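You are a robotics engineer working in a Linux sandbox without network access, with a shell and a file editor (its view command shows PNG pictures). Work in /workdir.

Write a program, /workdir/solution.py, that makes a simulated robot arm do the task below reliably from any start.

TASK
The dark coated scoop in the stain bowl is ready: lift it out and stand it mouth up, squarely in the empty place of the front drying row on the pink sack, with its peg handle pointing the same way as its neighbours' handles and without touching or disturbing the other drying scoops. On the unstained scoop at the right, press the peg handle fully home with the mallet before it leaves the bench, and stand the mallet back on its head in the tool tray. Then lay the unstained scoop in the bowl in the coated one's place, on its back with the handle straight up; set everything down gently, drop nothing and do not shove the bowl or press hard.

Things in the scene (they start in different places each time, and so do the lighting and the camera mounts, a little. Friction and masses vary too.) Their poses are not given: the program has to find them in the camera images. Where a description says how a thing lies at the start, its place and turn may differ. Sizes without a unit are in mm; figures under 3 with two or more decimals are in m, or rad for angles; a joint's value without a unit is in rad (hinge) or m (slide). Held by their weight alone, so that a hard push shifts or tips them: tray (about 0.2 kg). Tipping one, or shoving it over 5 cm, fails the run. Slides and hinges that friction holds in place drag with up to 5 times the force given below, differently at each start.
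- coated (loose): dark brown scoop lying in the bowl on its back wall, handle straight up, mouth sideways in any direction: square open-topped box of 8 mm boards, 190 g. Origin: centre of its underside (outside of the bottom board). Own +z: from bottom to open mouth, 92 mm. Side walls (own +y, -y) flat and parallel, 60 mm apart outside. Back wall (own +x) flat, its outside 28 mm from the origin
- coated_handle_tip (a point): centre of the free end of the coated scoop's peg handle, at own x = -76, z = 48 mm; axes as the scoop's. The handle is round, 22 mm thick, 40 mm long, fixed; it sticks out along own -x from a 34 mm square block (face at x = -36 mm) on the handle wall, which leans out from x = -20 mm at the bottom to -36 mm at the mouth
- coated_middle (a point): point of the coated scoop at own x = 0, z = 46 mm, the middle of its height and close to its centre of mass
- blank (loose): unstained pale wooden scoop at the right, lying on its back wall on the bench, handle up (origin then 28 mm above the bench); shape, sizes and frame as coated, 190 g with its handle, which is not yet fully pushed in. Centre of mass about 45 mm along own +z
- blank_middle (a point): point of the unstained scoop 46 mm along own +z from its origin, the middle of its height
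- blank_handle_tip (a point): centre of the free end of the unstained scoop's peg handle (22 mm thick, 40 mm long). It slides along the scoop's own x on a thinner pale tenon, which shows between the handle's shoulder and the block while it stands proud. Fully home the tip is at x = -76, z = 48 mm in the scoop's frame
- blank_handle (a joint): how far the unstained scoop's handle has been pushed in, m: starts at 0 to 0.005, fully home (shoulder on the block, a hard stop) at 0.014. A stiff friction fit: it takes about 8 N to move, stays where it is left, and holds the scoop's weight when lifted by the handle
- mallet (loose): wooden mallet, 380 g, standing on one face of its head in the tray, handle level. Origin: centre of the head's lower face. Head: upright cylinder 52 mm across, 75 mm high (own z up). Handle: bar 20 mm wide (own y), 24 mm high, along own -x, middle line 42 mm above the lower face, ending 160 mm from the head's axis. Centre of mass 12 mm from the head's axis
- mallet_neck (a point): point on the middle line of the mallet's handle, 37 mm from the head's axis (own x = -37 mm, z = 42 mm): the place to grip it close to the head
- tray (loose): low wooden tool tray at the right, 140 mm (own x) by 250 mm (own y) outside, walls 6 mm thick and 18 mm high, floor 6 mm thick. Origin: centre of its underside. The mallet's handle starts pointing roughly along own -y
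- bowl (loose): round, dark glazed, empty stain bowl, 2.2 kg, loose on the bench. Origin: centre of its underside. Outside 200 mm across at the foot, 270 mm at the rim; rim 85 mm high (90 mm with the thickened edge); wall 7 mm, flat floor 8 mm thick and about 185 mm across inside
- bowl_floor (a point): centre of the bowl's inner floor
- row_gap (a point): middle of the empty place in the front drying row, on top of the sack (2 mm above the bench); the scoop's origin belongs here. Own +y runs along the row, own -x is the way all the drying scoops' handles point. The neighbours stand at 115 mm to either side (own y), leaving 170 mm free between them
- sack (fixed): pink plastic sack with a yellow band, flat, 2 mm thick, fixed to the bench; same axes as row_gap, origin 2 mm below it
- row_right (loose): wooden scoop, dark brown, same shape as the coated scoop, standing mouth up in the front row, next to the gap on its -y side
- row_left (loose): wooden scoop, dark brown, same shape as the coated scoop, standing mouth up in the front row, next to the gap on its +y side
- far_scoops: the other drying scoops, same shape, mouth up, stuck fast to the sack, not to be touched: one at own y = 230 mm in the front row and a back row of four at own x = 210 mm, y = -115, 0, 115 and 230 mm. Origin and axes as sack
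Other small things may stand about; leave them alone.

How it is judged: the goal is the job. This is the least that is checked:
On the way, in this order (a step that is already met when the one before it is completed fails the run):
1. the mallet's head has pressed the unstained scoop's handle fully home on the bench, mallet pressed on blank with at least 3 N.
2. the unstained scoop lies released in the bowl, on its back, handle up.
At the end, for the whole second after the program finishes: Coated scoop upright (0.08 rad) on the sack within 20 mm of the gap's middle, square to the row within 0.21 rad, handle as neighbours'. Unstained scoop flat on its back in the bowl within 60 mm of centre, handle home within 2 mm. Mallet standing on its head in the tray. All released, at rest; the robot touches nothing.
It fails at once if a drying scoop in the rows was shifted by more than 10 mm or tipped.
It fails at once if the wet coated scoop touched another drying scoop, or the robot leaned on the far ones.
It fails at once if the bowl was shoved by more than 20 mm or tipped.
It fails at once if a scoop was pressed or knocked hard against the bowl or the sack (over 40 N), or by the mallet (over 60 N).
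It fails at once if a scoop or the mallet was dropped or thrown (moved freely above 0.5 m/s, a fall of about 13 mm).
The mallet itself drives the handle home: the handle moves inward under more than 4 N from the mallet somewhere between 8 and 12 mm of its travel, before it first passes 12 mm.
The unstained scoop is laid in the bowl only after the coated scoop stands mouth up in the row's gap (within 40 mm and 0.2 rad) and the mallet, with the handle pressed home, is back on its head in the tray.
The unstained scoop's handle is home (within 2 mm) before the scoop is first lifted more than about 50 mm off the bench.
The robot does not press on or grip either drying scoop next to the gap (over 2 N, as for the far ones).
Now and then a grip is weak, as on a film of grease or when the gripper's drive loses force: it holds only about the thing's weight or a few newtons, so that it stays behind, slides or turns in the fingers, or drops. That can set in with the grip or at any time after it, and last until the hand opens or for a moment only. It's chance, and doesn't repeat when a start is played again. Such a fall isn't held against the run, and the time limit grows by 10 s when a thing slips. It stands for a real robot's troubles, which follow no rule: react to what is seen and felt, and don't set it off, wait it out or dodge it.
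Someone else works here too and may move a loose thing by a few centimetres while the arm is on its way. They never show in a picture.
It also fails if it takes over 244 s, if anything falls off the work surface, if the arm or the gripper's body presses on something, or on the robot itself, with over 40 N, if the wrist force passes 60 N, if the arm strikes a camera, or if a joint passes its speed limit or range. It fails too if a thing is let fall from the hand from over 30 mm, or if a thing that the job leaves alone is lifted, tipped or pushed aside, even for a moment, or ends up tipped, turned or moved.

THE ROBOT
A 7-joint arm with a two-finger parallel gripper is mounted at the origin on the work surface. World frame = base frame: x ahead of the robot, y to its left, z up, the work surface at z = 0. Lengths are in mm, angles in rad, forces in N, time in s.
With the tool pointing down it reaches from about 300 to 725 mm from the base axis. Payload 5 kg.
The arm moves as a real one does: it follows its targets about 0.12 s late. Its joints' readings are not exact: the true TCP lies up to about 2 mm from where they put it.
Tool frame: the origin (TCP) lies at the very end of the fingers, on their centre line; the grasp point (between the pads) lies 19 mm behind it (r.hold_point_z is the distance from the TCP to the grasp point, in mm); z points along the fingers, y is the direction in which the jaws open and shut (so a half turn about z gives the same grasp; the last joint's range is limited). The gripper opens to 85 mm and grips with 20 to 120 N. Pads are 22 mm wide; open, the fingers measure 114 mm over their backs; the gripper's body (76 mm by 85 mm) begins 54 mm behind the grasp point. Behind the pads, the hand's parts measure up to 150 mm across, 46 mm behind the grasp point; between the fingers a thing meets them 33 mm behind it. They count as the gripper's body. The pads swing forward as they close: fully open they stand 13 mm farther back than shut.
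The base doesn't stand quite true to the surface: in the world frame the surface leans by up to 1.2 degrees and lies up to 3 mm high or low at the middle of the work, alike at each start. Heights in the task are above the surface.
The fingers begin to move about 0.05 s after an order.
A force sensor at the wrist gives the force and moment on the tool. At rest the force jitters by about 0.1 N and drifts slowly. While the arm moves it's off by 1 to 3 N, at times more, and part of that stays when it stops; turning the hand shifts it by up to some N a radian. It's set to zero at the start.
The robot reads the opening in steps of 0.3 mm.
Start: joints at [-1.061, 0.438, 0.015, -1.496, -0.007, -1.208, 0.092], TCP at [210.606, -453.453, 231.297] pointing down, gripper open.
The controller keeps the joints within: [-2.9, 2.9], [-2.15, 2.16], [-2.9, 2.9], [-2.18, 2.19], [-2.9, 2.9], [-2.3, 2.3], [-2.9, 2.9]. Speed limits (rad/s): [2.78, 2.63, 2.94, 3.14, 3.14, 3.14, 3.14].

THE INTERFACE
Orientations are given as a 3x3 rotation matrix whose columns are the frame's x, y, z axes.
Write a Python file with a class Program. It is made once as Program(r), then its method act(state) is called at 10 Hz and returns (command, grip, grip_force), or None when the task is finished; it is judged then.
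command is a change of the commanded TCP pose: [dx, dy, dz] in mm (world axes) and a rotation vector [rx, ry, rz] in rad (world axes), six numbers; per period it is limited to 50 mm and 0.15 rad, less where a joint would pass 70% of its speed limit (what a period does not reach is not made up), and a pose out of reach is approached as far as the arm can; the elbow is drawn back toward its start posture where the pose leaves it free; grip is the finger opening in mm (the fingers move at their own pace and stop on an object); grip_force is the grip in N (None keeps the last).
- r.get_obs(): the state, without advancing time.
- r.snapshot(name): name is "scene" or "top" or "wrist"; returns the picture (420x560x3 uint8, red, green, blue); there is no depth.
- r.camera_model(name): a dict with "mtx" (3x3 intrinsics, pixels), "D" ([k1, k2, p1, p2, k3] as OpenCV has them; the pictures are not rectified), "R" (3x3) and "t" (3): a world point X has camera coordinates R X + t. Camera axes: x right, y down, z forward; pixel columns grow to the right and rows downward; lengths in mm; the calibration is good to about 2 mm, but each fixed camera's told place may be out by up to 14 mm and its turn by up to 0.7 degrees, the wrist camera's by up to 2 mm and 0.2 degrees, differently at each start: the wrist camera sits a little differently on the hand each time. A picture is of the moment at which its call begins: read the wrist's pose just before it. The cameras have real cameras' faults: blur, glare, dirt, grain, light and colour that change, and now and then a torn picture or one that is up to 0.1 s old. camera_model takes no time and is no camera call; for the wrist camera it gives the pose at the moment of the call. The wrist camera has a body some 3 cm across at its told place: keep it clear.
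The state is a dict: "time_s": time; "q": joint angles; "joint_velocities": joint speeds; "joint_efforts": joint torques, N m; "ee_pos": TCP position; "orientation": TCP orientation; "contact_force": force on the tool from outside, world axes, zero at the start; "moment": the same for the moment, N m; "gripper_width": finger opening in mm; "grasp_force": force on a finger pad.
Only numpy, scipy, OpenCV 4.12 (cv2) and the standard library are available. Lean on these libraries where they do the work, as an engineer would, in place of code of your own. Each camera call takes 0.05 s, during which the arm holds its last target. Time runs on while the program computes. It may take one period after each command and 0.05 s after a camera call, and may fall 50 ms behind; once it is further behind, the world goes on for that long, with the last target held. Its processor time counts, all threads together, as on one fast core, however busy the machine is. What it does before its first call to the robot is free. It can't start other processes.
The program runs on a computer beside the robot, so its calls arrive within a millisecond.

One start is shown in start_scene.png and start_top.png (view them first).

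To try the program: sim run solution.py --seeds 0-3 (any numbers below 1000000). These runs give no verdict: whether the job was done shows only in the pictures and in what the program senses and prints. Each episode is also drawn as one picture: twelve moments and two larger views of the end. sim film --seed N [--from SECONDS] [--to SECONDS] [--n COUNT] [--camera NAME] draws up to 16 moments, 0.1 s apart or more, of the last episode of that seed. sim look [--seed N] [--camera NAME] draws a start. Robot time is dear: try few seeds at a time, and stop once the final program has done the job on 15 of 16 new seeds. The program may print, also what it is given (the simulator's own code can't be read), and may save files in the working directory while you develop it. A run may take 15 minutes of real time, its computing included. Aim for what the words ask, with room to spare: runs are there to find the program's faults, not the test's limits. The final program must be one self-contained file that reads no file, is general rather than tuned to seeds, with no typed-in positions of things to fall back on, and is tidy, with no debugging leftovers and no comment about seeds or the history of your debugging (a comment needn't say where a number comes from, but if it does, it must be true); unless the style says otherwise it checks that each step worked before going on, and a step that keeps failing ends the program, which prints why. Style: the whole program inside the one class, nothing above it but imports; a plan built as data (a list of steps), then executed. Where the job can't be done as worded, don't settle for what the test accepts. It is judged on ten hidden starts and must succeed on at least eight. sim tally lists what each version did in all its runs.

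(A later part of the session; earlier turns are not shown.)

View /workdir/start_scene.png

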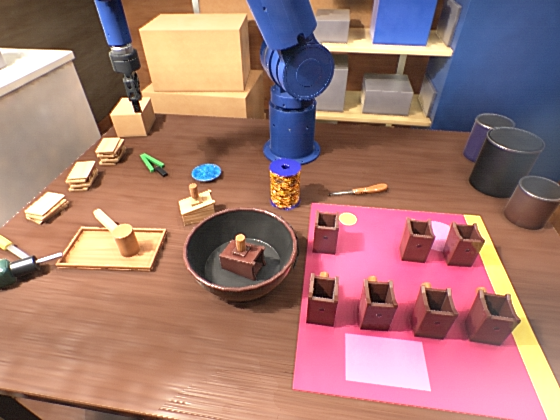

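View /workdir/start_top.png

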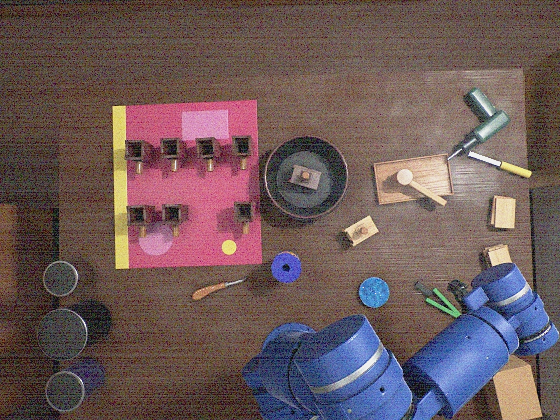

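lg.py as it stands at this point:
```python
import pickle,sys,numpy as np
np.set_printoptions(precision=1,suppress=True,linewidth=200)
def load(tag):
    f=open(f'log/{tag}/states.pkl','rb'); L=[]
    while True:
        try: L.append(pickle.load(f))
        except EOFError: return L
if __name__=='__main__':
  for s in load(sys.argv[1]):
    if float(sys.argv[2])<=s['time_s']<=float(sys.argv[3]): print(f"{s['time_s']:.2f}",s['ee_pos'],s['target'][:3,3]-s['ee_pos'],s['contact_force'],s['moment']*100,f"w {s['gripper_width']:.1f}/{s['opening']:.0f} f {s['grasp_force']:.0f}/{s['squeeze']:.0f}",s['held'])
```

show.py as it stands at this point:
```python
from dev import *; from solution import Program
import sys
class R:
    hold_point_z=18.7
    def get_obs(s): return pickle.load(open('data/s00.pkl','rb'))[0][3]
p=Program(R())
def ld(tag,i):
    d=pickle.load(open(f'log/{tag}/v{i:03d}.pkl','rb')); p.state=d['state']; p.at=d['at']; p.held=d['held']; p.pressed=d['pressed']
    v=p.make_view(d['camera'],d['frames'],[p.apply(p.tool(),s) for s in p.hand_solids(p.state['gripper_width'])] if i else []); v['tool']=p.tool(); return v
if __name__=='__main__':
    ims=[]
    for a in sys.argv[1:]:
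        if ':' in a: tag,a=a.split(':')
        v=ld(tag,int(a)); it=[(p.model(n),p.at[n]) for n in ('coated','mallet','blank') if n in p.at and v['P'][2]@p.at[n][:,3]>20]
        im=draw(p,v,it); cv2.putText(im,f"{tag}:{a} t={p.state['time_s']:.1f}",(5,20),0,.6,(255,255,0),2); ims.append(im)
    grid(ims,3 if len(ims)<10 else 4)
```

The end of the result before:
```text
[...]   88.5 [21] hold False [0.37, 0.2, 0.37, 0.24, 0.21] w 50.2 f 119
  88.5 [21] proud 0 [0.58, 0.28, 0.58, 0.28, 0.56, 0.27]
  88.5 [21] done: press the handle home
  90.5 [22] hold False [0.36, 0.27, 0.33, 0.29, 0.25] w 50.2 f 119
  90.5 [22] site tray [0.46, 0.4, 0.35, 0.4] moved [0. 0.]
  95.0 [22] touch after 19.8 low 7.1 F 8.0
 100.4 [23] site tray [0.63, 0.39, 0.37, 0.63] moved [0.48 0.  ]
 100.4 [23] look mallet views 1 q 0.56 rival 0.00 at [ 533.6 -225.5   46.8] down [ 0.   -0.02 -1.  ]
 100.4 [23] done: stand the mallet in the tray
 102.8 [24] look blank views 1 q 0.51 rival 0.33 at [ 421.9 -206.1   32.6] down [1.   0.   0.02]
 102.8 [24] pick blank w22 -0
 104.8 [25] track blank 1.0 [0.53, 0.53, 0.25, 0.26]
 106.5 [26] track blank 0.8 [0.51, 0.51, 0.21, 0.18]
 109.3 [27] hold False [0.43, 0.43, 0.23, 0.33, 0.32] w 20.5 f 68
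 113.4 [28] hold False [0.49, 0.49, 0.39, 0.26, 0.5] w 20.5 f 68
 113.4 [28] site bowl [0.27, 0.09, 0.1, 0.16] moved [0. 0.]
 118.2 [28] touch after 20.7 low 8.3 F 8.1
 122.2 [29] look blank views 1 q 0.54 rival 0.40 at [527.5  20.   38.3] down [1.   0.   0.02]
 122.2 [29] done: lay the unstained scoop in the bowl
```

```bash
cd /workdir; python3 lg.py 2 87 107 | awk 'NR%5==0' | cut -c1-130;  python3 lg.py 2 146.8 151.3| awk 'NR%2==0'; python3 show.py 2:10 11 12 23 24 25 33 34 3:17 25 11:14 15 16 17 18 20
```

View /workdir/m.png

```text
87.67 [ 660.7 -255.3   53.3] [-0.3 -0.3  1.1] [-0.5  0.3 -4.2] [ 1.  -3.1  1.4] w 50.2/0 f 119/115 mallet
88.17 [ 658.  -255.3   63. ] [-7.8  0.9  2.5] [-0.5 -0.1 -3.4] [ 0.  -0.  -0.3] w 50.2/0 f 120/115 mallet
88.67 [ 602.  -245.1   98.2] [-12.9  -2.1  10. ] [-0.3  2.  -3.9] [ 0.3 -4.   1.4] w 50.2/0 f 120/115 mallet
89.17 [ 540.9 -238.2  148.3] [-12.4  -1.9  11.6] [-1.2  0.4 -3.9] [ 4.3  3.2 -2.1] w 50.2/0 f 120/115 mallet
89.67 [ 485.7 -232.8  185.5] [-7.2 -1.5 -3.7] [-0.  -0.5 -3.1] [ 3.8 -1.9  0.9] w 50.2/0 f 110/115 mallet
90.17 [ 477.2 -236.6  168.8] [ 1.3  2.3 -0.7] [-0.1  0.4 -4.1] [ 0.9 -1.7  0.9] w 50.5/0 f 90/115 mallet
90.67 [ 477.1 -234.   168. ] [ 1.4 -0.2  0.1] [ 0.2  0.5 -4. ] [ 2.4 -3.1  0.7] w 50.5/0 f 90/115 mallet
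91.42 [ 484.9 -226.6  168.6] [ 3.3  7.3 -0.8] [-1.4 -1.1 -3.9] [-0.2 -1.9  0.2] w 50.5/0 f 90/115 mallet
91.92 [ 502.3 -199.   168.2] [ 2.5  5.1 -0.7] [-0.4  0.3 -4.3] [ 4.1 -4.1 -0.5] w 50.5/0 f 90/115 mallet
92.42 [ 505.6 -193.1  167.7] [ 0.2  0.8 -1.4] [-0.1  0.2 -4.2] [ 1.6 -4.9  0.5] w 50.5/0 f 90/115 mallet
92.92 [ 507.2 -190.5  164.8] [-1.5 -1.8 -1.6] [ 0.   0.5 -4.2] [ 4.  -4.2 -0.5] w 50.5/0 f 90/115 mallet
93.42 [ 506.3 -192.5  161.7] [-0.5  0.2 -1.4] [-0.2  0.5 -4. ] [ 3.  -1.5  0.2] w 50.5/0 f 90/115 mallet
93.92 [ 505.9 -192.6  159.1] [-0.2  0.3 -0.9] [-0.5  0.4 -3.9] [ 2.8 -3.5 -1.1] w 50.5/0 f 90/115 mallet
94.42 [ 505.9 -192.6  157.5] [-0.1  0.3 -0.9] [-0.4  0.4 -3.8] [ 2.5 -4.1  1.3] w 50.5/0 f 90/115 mallet
94.92 [ 505.9 -192.6  156. ] [-0.1  0.3 -0.8] [-0.2  0.4 -3.4] [ 1.3 -3.5  1.1] w 50.5/0 f 90/115 mallet
95.42 [ 505.9 -192.6  154.5] [-0.1  0.3 -0.9] [-0.2  0.8 -3.6] [ 1.6 -3.9  1.2] w 50.5/0 f 90/115 mallet
95.92 [ 505.8 -192.6  153. ] [-0.1  0.3 -0.8] [-0.7  0.5 -3.6] [ 0.7 -4.3  0.7] w 50.5/0 f 90/115 mallet
96.42 [ 505.9 -193.   152.6] [-0.1  0.7 -1.4] [-2.3  1.8  8.1] [34.8 47.9 -0.5] w 50.5/0 f 90/115 mallet
96.92 [ 506.2 -193.   151.3] [-0.4  0.7 -1.4] [-1.2  0.5  7.3] [ 8.5 17.   0.4] w 50.5/0 f 90/115 mallet
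97.42 [ 506.1 -193.2  149.8] [-0.3  0.8 -1.4] [-1.7  0.7  7.1] [15.9 25.8  0.5] w 50.5/0 f 90/115 mallet
97.92 [ 506.1 -193.   148.3] [-0.4  0.7 -1.4] [-1.7  0.8  7.1] [13.1 24.3 -0.1] w 50.5/0 f 90/115 mallet
98.42 [ 506.  -193.1  146.8] [-0.3  0.8 -1.4] [-1.5  1.   7.2] [16.6 29.5 -0.4] w 50.5/0 f 90/115 mallet
98.92 [ 506.1 -193.   145.4] [-0.3  0.7 -1.2] [-1.6  0.7  7.3] [ 9.9 23.1 -0.1] w 50.5/0 f 90/115 mallet
99.42 [ 506.  -193.1  144.9] [-0.3  0.8 -1.2] [-1.8  1.1  7.2] [14.9 25.9 -0.6] w 50.5/0 f 90/115 mallet
99.92 [ 506.  -193.1  144.3] [-0.3  0.8 -1.2] [-1.9  1.2  7.1] [17.6 28.7 -0.4] w 50.5/0 f 90/115 mallet
100.42 [ 506.1 -193.   143.7] [-0.3  0.7 -1.2] [-2.   1.3  7.6] [19.5 30.5 -0.1] w 50.5/0 f 90/115 mallet
100.92 [ 506.2 -193.3  143.2] [-0.5  0.9 -1.4] [-2.4  1.5  6.8] [25.2 40.5 -0.8] w 50.5/0 f 90/115 mallet
101.42 [ 506.1 -193.4  142.5] [-0.4  1.1 -1.3] [-0.9  0.9  8. ] [14.7 11.4 -0.3] w 50.5/0 f 90/115 mallet
101.92 [ 506.1 -193.5  141.9] [-0.3  1.2 -1.3] [-1.   1.5  7.9] [26.8 14.1 -0.1] w 50.5/0 f 90/115 mallet
102.42 [ 506.2 -193.2  141.4] [-0.5  0.9 -1.3] [-1.2  0.5  7.9] [ 3.5 17.9  0.8] w 50.5/0 f 89/115 mallet
102.92 [ 506.2 -193.3  140.8] [-0.5  0.9 -1.3] [-1.4  0.5  8. ] [ 7.5 17.9  0.3] w 50.5/0 f 89/115 mallet
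103.42 [ 506.2 -193.3  140.2] [-0.4  1.  -1.3] [-1.2  0.9  7.9] [10.8 18.8 -0.2] w 50.5/0 f 89/115 mallet
103.92 [ 506.3 -193.1  139.5] [-0.5  0.8 -1.3] [-0.9  0.6  7.7] [ 6.7 14.6  1. ] w 50.5/0 f 89/115 mallet
104.42 [ 506.3 -193.1  138.9] [-0.5  0.7 -1.3] [-1.2  0.6  8. ] [ 2.3 17.8  1.3] w 50.5/0 f 89/115 mallet
104.92 [ 506.3 -193.   138.3] [-0.5  0.7 -1.2] [-1.   0.5  7.7] [ 1.  17.6  1.1] w 50.5/0 f 89/115 mallet
105.42 [ 506.3 -193.   137.7] [-0.5  0.7 -1.2] [-1.3  0.5  7.9] [ 0.5 21.1  0.8] w 50.5/0 f 89/115 mallet
105.92 [ 506.3 -193.   137.1] [-0.5  0.7 -1.2] [-1.3  0.5  8.1] [-0.3 21.8  0.7] w 50.5/0 f 89/115 mallet
106.42 [ 506.3 -193.   136.5] [-0.6  0.7 -1.2] [-1.3  0.5  8.1] [ 1.8 22.5  1.9] w 50.5/0 f 89/115 mallet
106.92 [ 506.3 -193.   135.9] [-0.6  0.7 -1.2] [-1.5  0.5  8. ] [ 0.2 23.9  0.3] w 50.5/0 f 89/115 mallet
146.93 [ 506.3 -192.9  147. ] [-0.1  0.3 -0.9] [-0.4  0.5 -3.8] [ 2.4 -2.3  1.5] w 50.2/0 f 120/115 mallet
147.12 [ 506.3 -192.9  146.4] [-0.1  0.3 -0.8] [-0.2  0.6 -3.8] [ 3.2 -4.9  1.8] w 50.2/0 f 120/115 mallet
147.32 [ 506.4 -192.9  146.2] [-0.1  0.4 -1. ] [-1.4  1.7  4.3] [35.2 25.9  0.5] w 50.2/0 f 119/115 mallet
147.53 [ 506.6 -193.   146.2] [-0.4  0.5 -1.4] [-2.3  1.4  3.9] [29.2 43.1 -0.2] w 50.2/0 f 119/115 mallet
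147.72 [ 506.6 -193.1  145.6] [-0.4  0.6 -1.3] [-0.9  1.7  7.8] [35.7 17.9 -0.4] w 50.2/0 f 120/115 mallet
147.93 [ 506.6 -193.1  144.7] [-0.4  0.6 -1. ] [-0.5  1.7  8.3] [39.  11.3 -0.6] w 50.2/0 f 120/115 mallet
148.12 [ 506.6 -193.2  144.2] [-0.4  0.6 -1.1] [-0.5  2.1  8. ] [47.7 11.2 -0.4] w 50.2/0 f 120/115 mallet
148.32 [ 506.5 -193.2  143.6] [-0.3  0.7 -1.1] [-0.7  2.5  7.9] [56.5  9.9 -0.5] w 50.2/0 f 120/115 mallet
148.53 [ 506.5 -193.2  143. ] [-0.3  0.7 -1.1] [-0.5  3.   8.2] [62.6  9.2 -0.3] w 50.2/0 f 120/115 mallet
148.72 [ 506.5 -193.3  142.4] [-0.3  0.7 -1.1] [-0.6  3.   8. ] [70.5  7.8 -0.3] w 50.2/0 f 120/115 mallet
148.93 [ 506.5 -193.3  141.8] [-0.3  0.7 -1.1] [-0.7  3.   7.9] [65.7 11.7 -0.5] w 50.2/0 f 120/115 mallet
149.12 [ 506.6 -193.1  141.2] [-0.3  0.6 -1.1] [-0.9  2.   7.7] [38.1 17.2 -0.5] w 50.2/0 f 120/115 mallet
149.32 [ 506.6 -193.1  140.6] [-0.3  0.6 -1.1] [-1.   1.7  7.9] [37.3 18.2  0.1] w 50.2/0 f 120/115 mallet
149.53 [ 506.6 -193.2  140.1] [-0.3  0.6 -1.2] [-1.5  2.3 14.9] [56.  33.5 -0.9] w 50.2/0 f 120/115 mallet
149.72 [ 506.6 -193.2  140.1] [-0.4  0.7 -1.6] [-2.9  3.4 18.7] [81.6 68.5 -0.2] w 50.2/0 f 121/115 mallet
149.93 [ 506.6 -193.3  140. ] [-0.4  0.7 -1.8] [-3.9  4.3 23.8] [107.9  93.5  -0.7] w 50.2/0 f 121/115 mallet
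150.12 [ 506.7 -193.3  140. ] [-0.5  0.8 -2.2] [-5.   5.4 30. ] [133.2 124.2  -0.5] w 50.2/0 f 122/115 mallet
150.32 [ 506.7 -193.3  140. ] [-0.5  0.8 -2.4] [-5.9  5.8 33.2] [148.6 144.1  -0.7] w 50.2/0 f 122/115 mallet
150.53 [ 506.8 -193.4  139.9] [-0.5  0.9 -2.6] [-6.3  6.4 36.4] [164.4 160.3  -0.6] w 50.2/0 f 122/115 mallet
150.72 [ 506.8 -193.4  139.9] [-0.6  0.9 -2.8] [-7.1  6.8 39.7] [179.7 179.7  -2. ] w 50.2/0 f 123/115 mallet
150.93 [ 506.8 -193.4  139.9] [-0.6  0.9 -1.4] [-7.4  7.3 41.8] [188.8 188.   -0.8] w 50.2/0 f 123/115 mallet
151.12 [ 506.8 -193.4  139.9] [-0.5  0.9  7.4] [-5.8  6.4 39.9] [175.  150.1  -1.1] w 50.2/0 f 123/115 mallet
```

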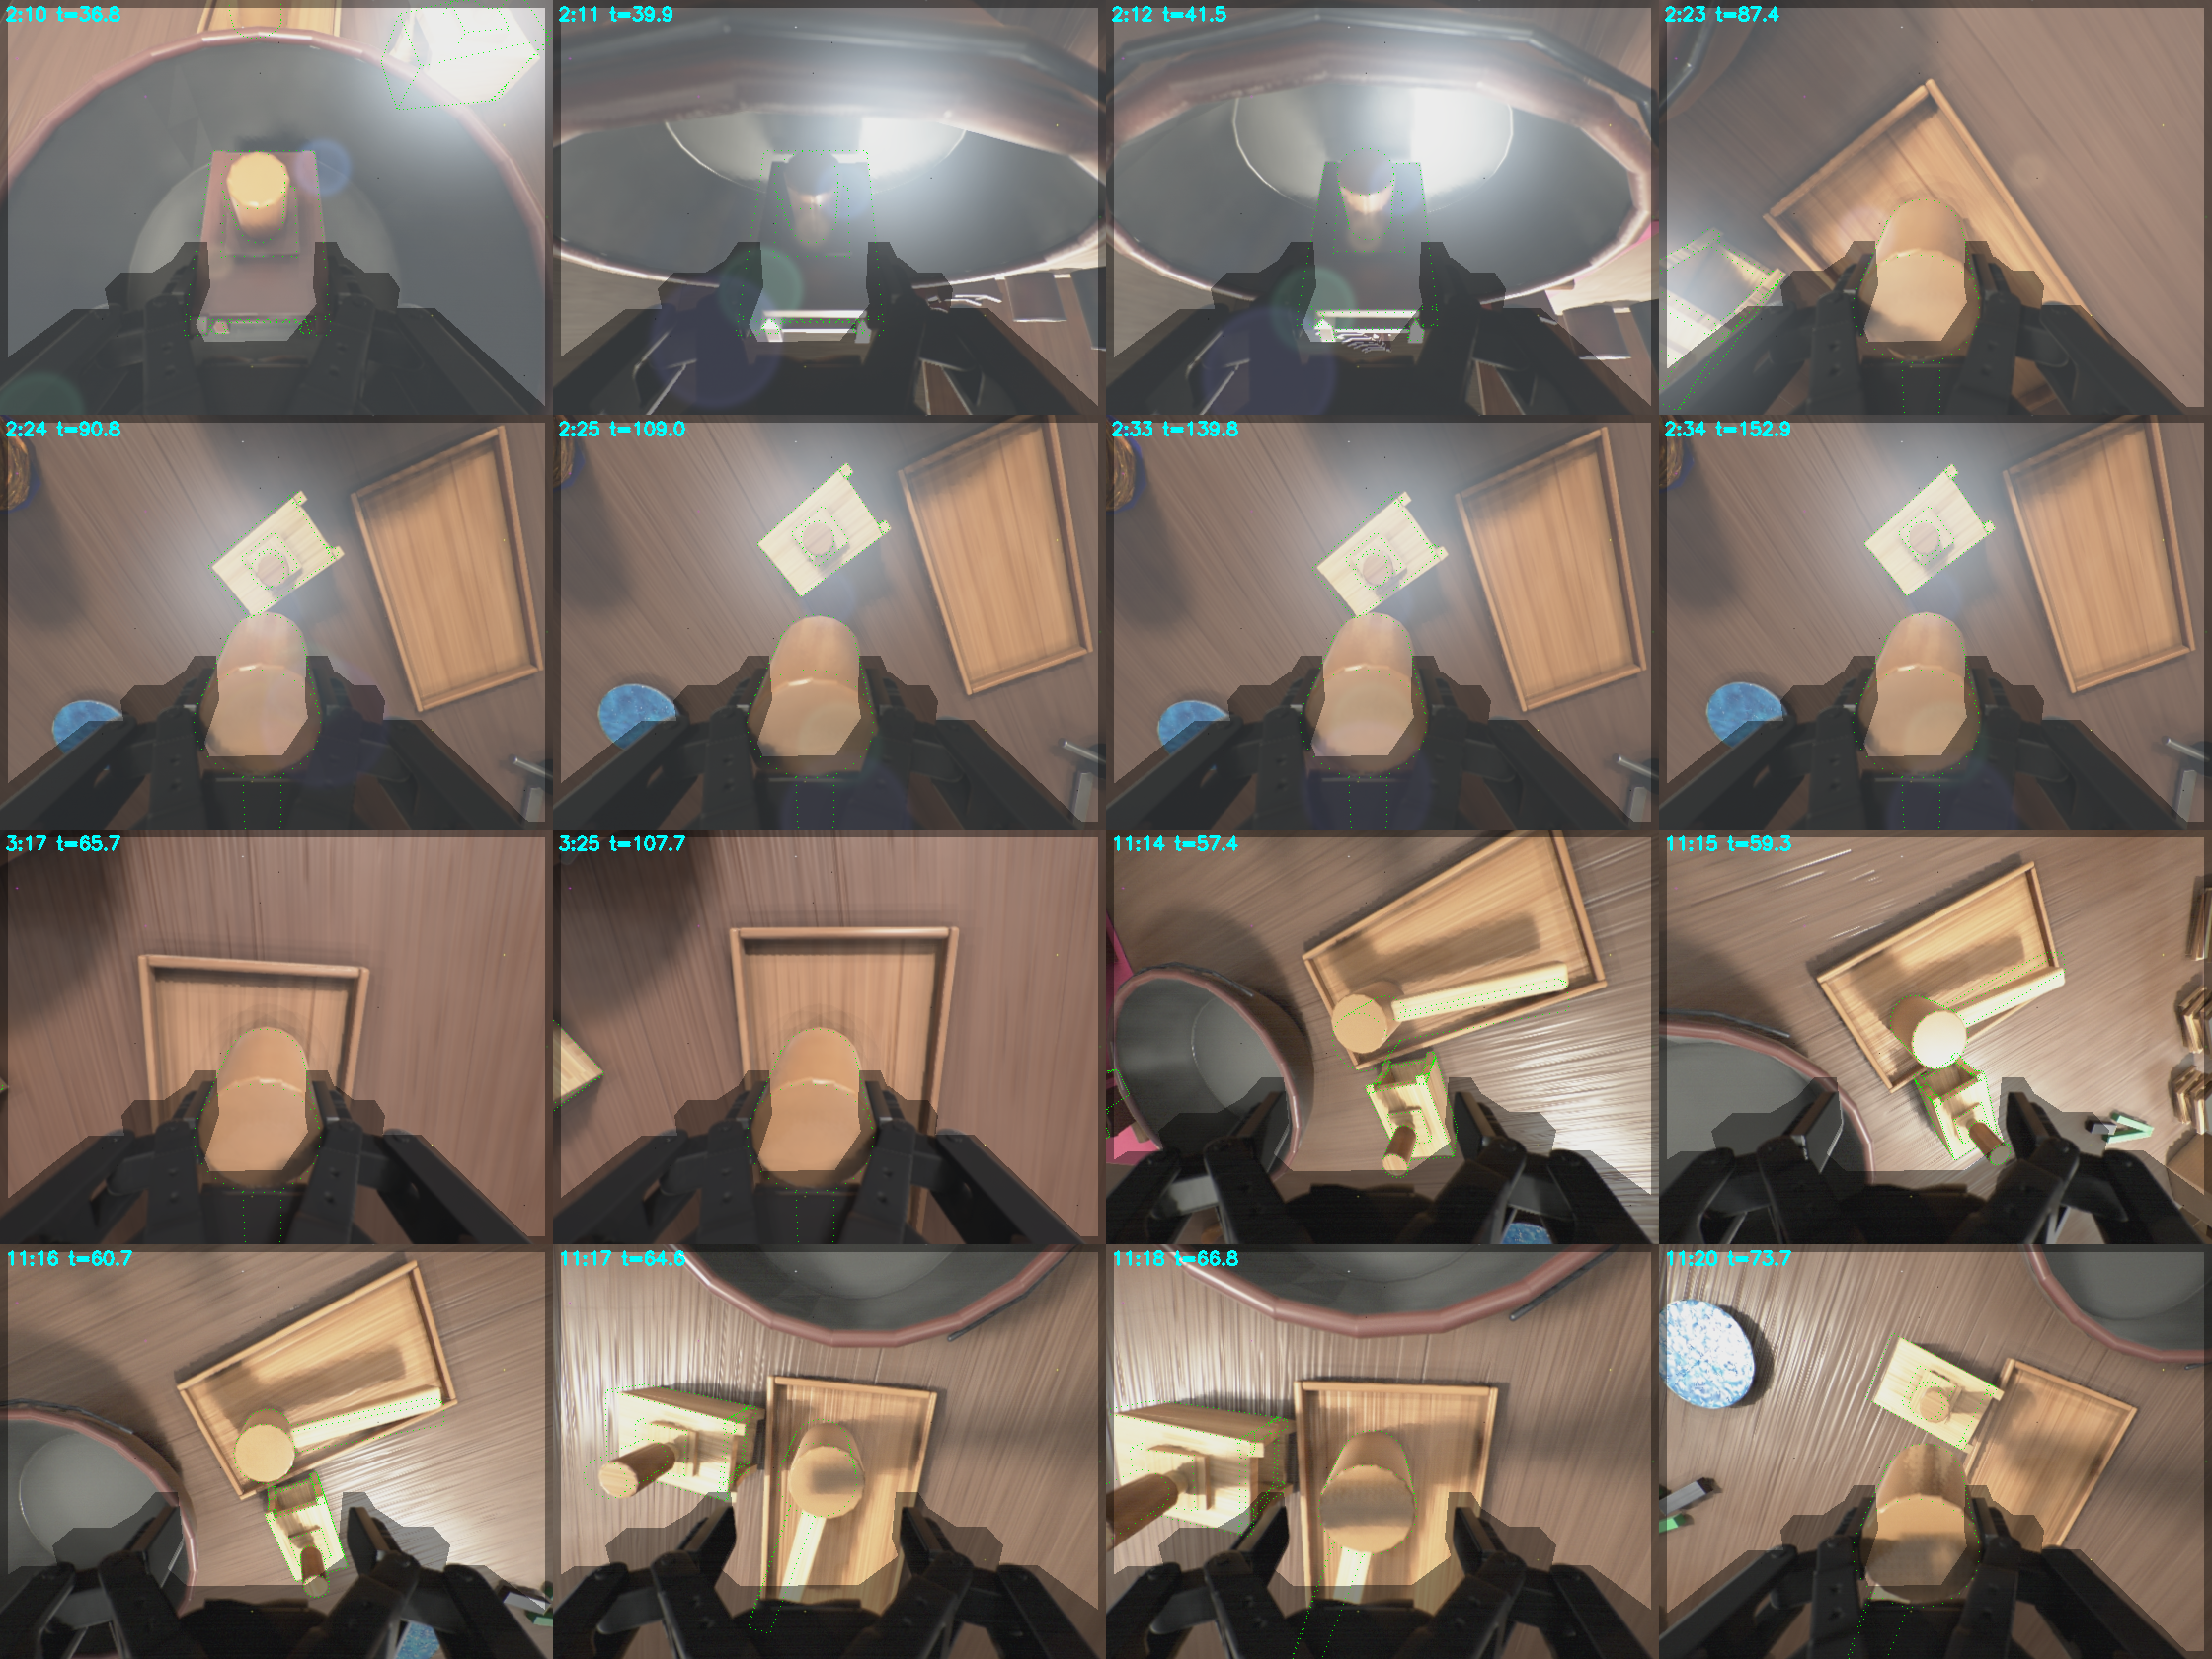

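```bash
cd /workdir; cat > calib.py <<'E'
from show import *
import re
from scipy.optimize import least_squares
from scipy.spatial.transform import Rotation as Ro
def groups(tag):
    G=[]; cur={}
    for l in open(f'log/{tag}/trace.txt'):
        m=re.search(r'\[(\d+)\] (look|track|hold|pick|pressed) ?(\w*)',l)
        if not m: continue
        i,k,n=int(m[1]),m[2],m[3]
        if k in('look','track'):
            if n not in cur: cur[n]=(n,[]); G.append(cur[n])
            cur[n][1].append(i)
        if k=='hold':
            h=pickle.load(open(f'log/{tag}/v{i:03d}.pkl','rb'))['held']['name']; cur.pop(h,None)
        if k=='pressed': cur.pop('blank',None)
    return [g for g in G if len(g[1])>1]
def corr(tag):
    out=[]
    for gi,(n,idx) in enumerate(groups(tag)):
        ld(tag,idx[-1]); T0=p.at[n]; obs=[]
        for i in idx:
            v=p.past_load(ld(tag,i)); sh=p.model(n); q,T=p.fit(sh,[v],[T0],12,2,3)[0]; T=p.refine(sh,[v],T,p.level_freedom())
            if q<.42: continue
            pts,nr=p.visible_edges(sh,T,v); uv=p.project(v,pts); off=np.linspace(-2,2,17)
            r=p.edge_response(v,uv[:,None]+off[:,None]*nr[:,None],nr); k=r.max(1)>.5
            d=pickle.load(open(f'log/{tag}/v{i:03d}.pkl','rb'))['camera']
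            obs.append((p.apply(np.linalg.inv(T),pts)[k],(uv+off[r.argmax(1)][:,None]*nr)[k],nr[k],d))
        if len(obs)>1: out.append((T0,obs))
    return out
def solve(C,free):
    def res(x):
        c=np.zeros(8); c[free]=x[:len(free)]; R=[]; dR=Ro.from_rotvec(c[3:6]/1000).as_matrix()
        for k,(T0,obs) in enumerate(C):
            o=x[len(free)+4*k:][:4]; T=p.pose(T0[:3,3]+o[:3],p.turn(0,0,o[3]/50)@T0[:3,:3]); R.append([o[2]/1.0])
            for pts,uv,nr,d in obs:
                X=(p.apply(T,pts)@np.array(d['R']).T+d['t'])@dR.T+c[:3]; K=np.array(d['mtx'])
                u=X[:,:2]/X[:,2:]*[K[0,0],K[1,1]]*(1+c[6:8]/100)+K[:2,2]; R.append(((u-uv)*nr).sum(1))
        return np.concatenate(R+[c*.05])
    s=least_squares(res,np.zeros(len(free)+4*len(C)),loss='soft_l1'); return s.x[:len(free)],np.sqrt(np.mean(s.fun**2)),s.x[len(free)+2::4]
for tag in sys.argv[1:]:
    C=corr(tag)
    for free in ([],[0,1,2],[0,1,2,3,4,5],list(range(8))): print(tag,len(C),*solve(C,free))
E
OMP_NUM_THREADS=1 python3 calib.py 0 2 3 11
```

```text
0 4 [] 1.919258074121607 [ 0.18  1.78  0.9  -0.28]
0 4 [ 1.72  3.11 -1.51] 0.8906186487789212 [-3.1  -1.54 -1.96 -3.7 ]
0 4 [ 2.93  3.61 -1.28  3.26 -4.64 -0.71] 0.8773895721868956 [-3.03 -1.45 -1.4  -3.3 ]
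0 4 [ 2.86  3.5  -3.1   2.83 -4.25 -1.74 -1.37 -0.62] 0.8618006646265508 [-3.02 -1.44 -1.04 -3.12]
2 8 [] 1.5488400689131239 [-3.18 -4.46 -0.05  3.27 -1.77  2.79 -4.14 -1.09]
2 8 [ 1.69  2.68 -0.2 ] 0.8649084234586029 [-3.57 -1.7  -1.46 -0.78 -3.79 -1.34 -5.44 -0.88]
2 8 [ 1.4   3.47 -0.12  2.8   1.33  6.83] 0.8543094208668665 [-3.53 -1.4  -1.52 -1.1  -3.85 -1.6  -5.37 -0.76]
2 8 [ 1.42  3.54 -1.3   3.15  1.26  6.49 -0.47 -0.62] 0.8549251162784378 [-3.49 -1.45 -1.58 -1.1  -3.84 -1.57 -5.53 -0.7 ]
3 6 [] 1.2559053531596258 [ 0.15  0.28  0.98 -4.3  -4.29  0.29]
3 6 [1.34 1.53 0.  ] 0.8650523009155531 [-1.83 -0.53 -1.82 -3.44 -4.15 -0.53]
3 6 [ 1.85  1.87 -0.11  0.99 -2.3   2.09] 0.8634589244455617 [-1.99 -0.58 -2.07 -3.66 -4.41 -0.7 ]
3 6 [ 1.75  1.8  -1.67  0.77 -1.97  1.02 -0.7  -0.69] 0.8630761659552604 [-2.06 -0.78 -1.99 -3.79 -4.67 -0.65]
11 4 [] 1.739919906451202 [ 1.03 -0.15 -0.24 -2.38]
11 4 [2.17 3.12 0.94] 0.8568071547100232 [-2.55 -1.43 -2.34 -1.12]
11 4 [1.75 3.87 1.17 3.85 1.52 1.49] 0.8487906891258407 [-2.42 -1.06 -1.92 -0.9 ]
11 4 [ 1.7   3.81 -1.3   3.64  1.61  1.73 -1.18 -1.04] 0.8433355131187187 [-2.54 -1.37 -1.9  -0.81]
```

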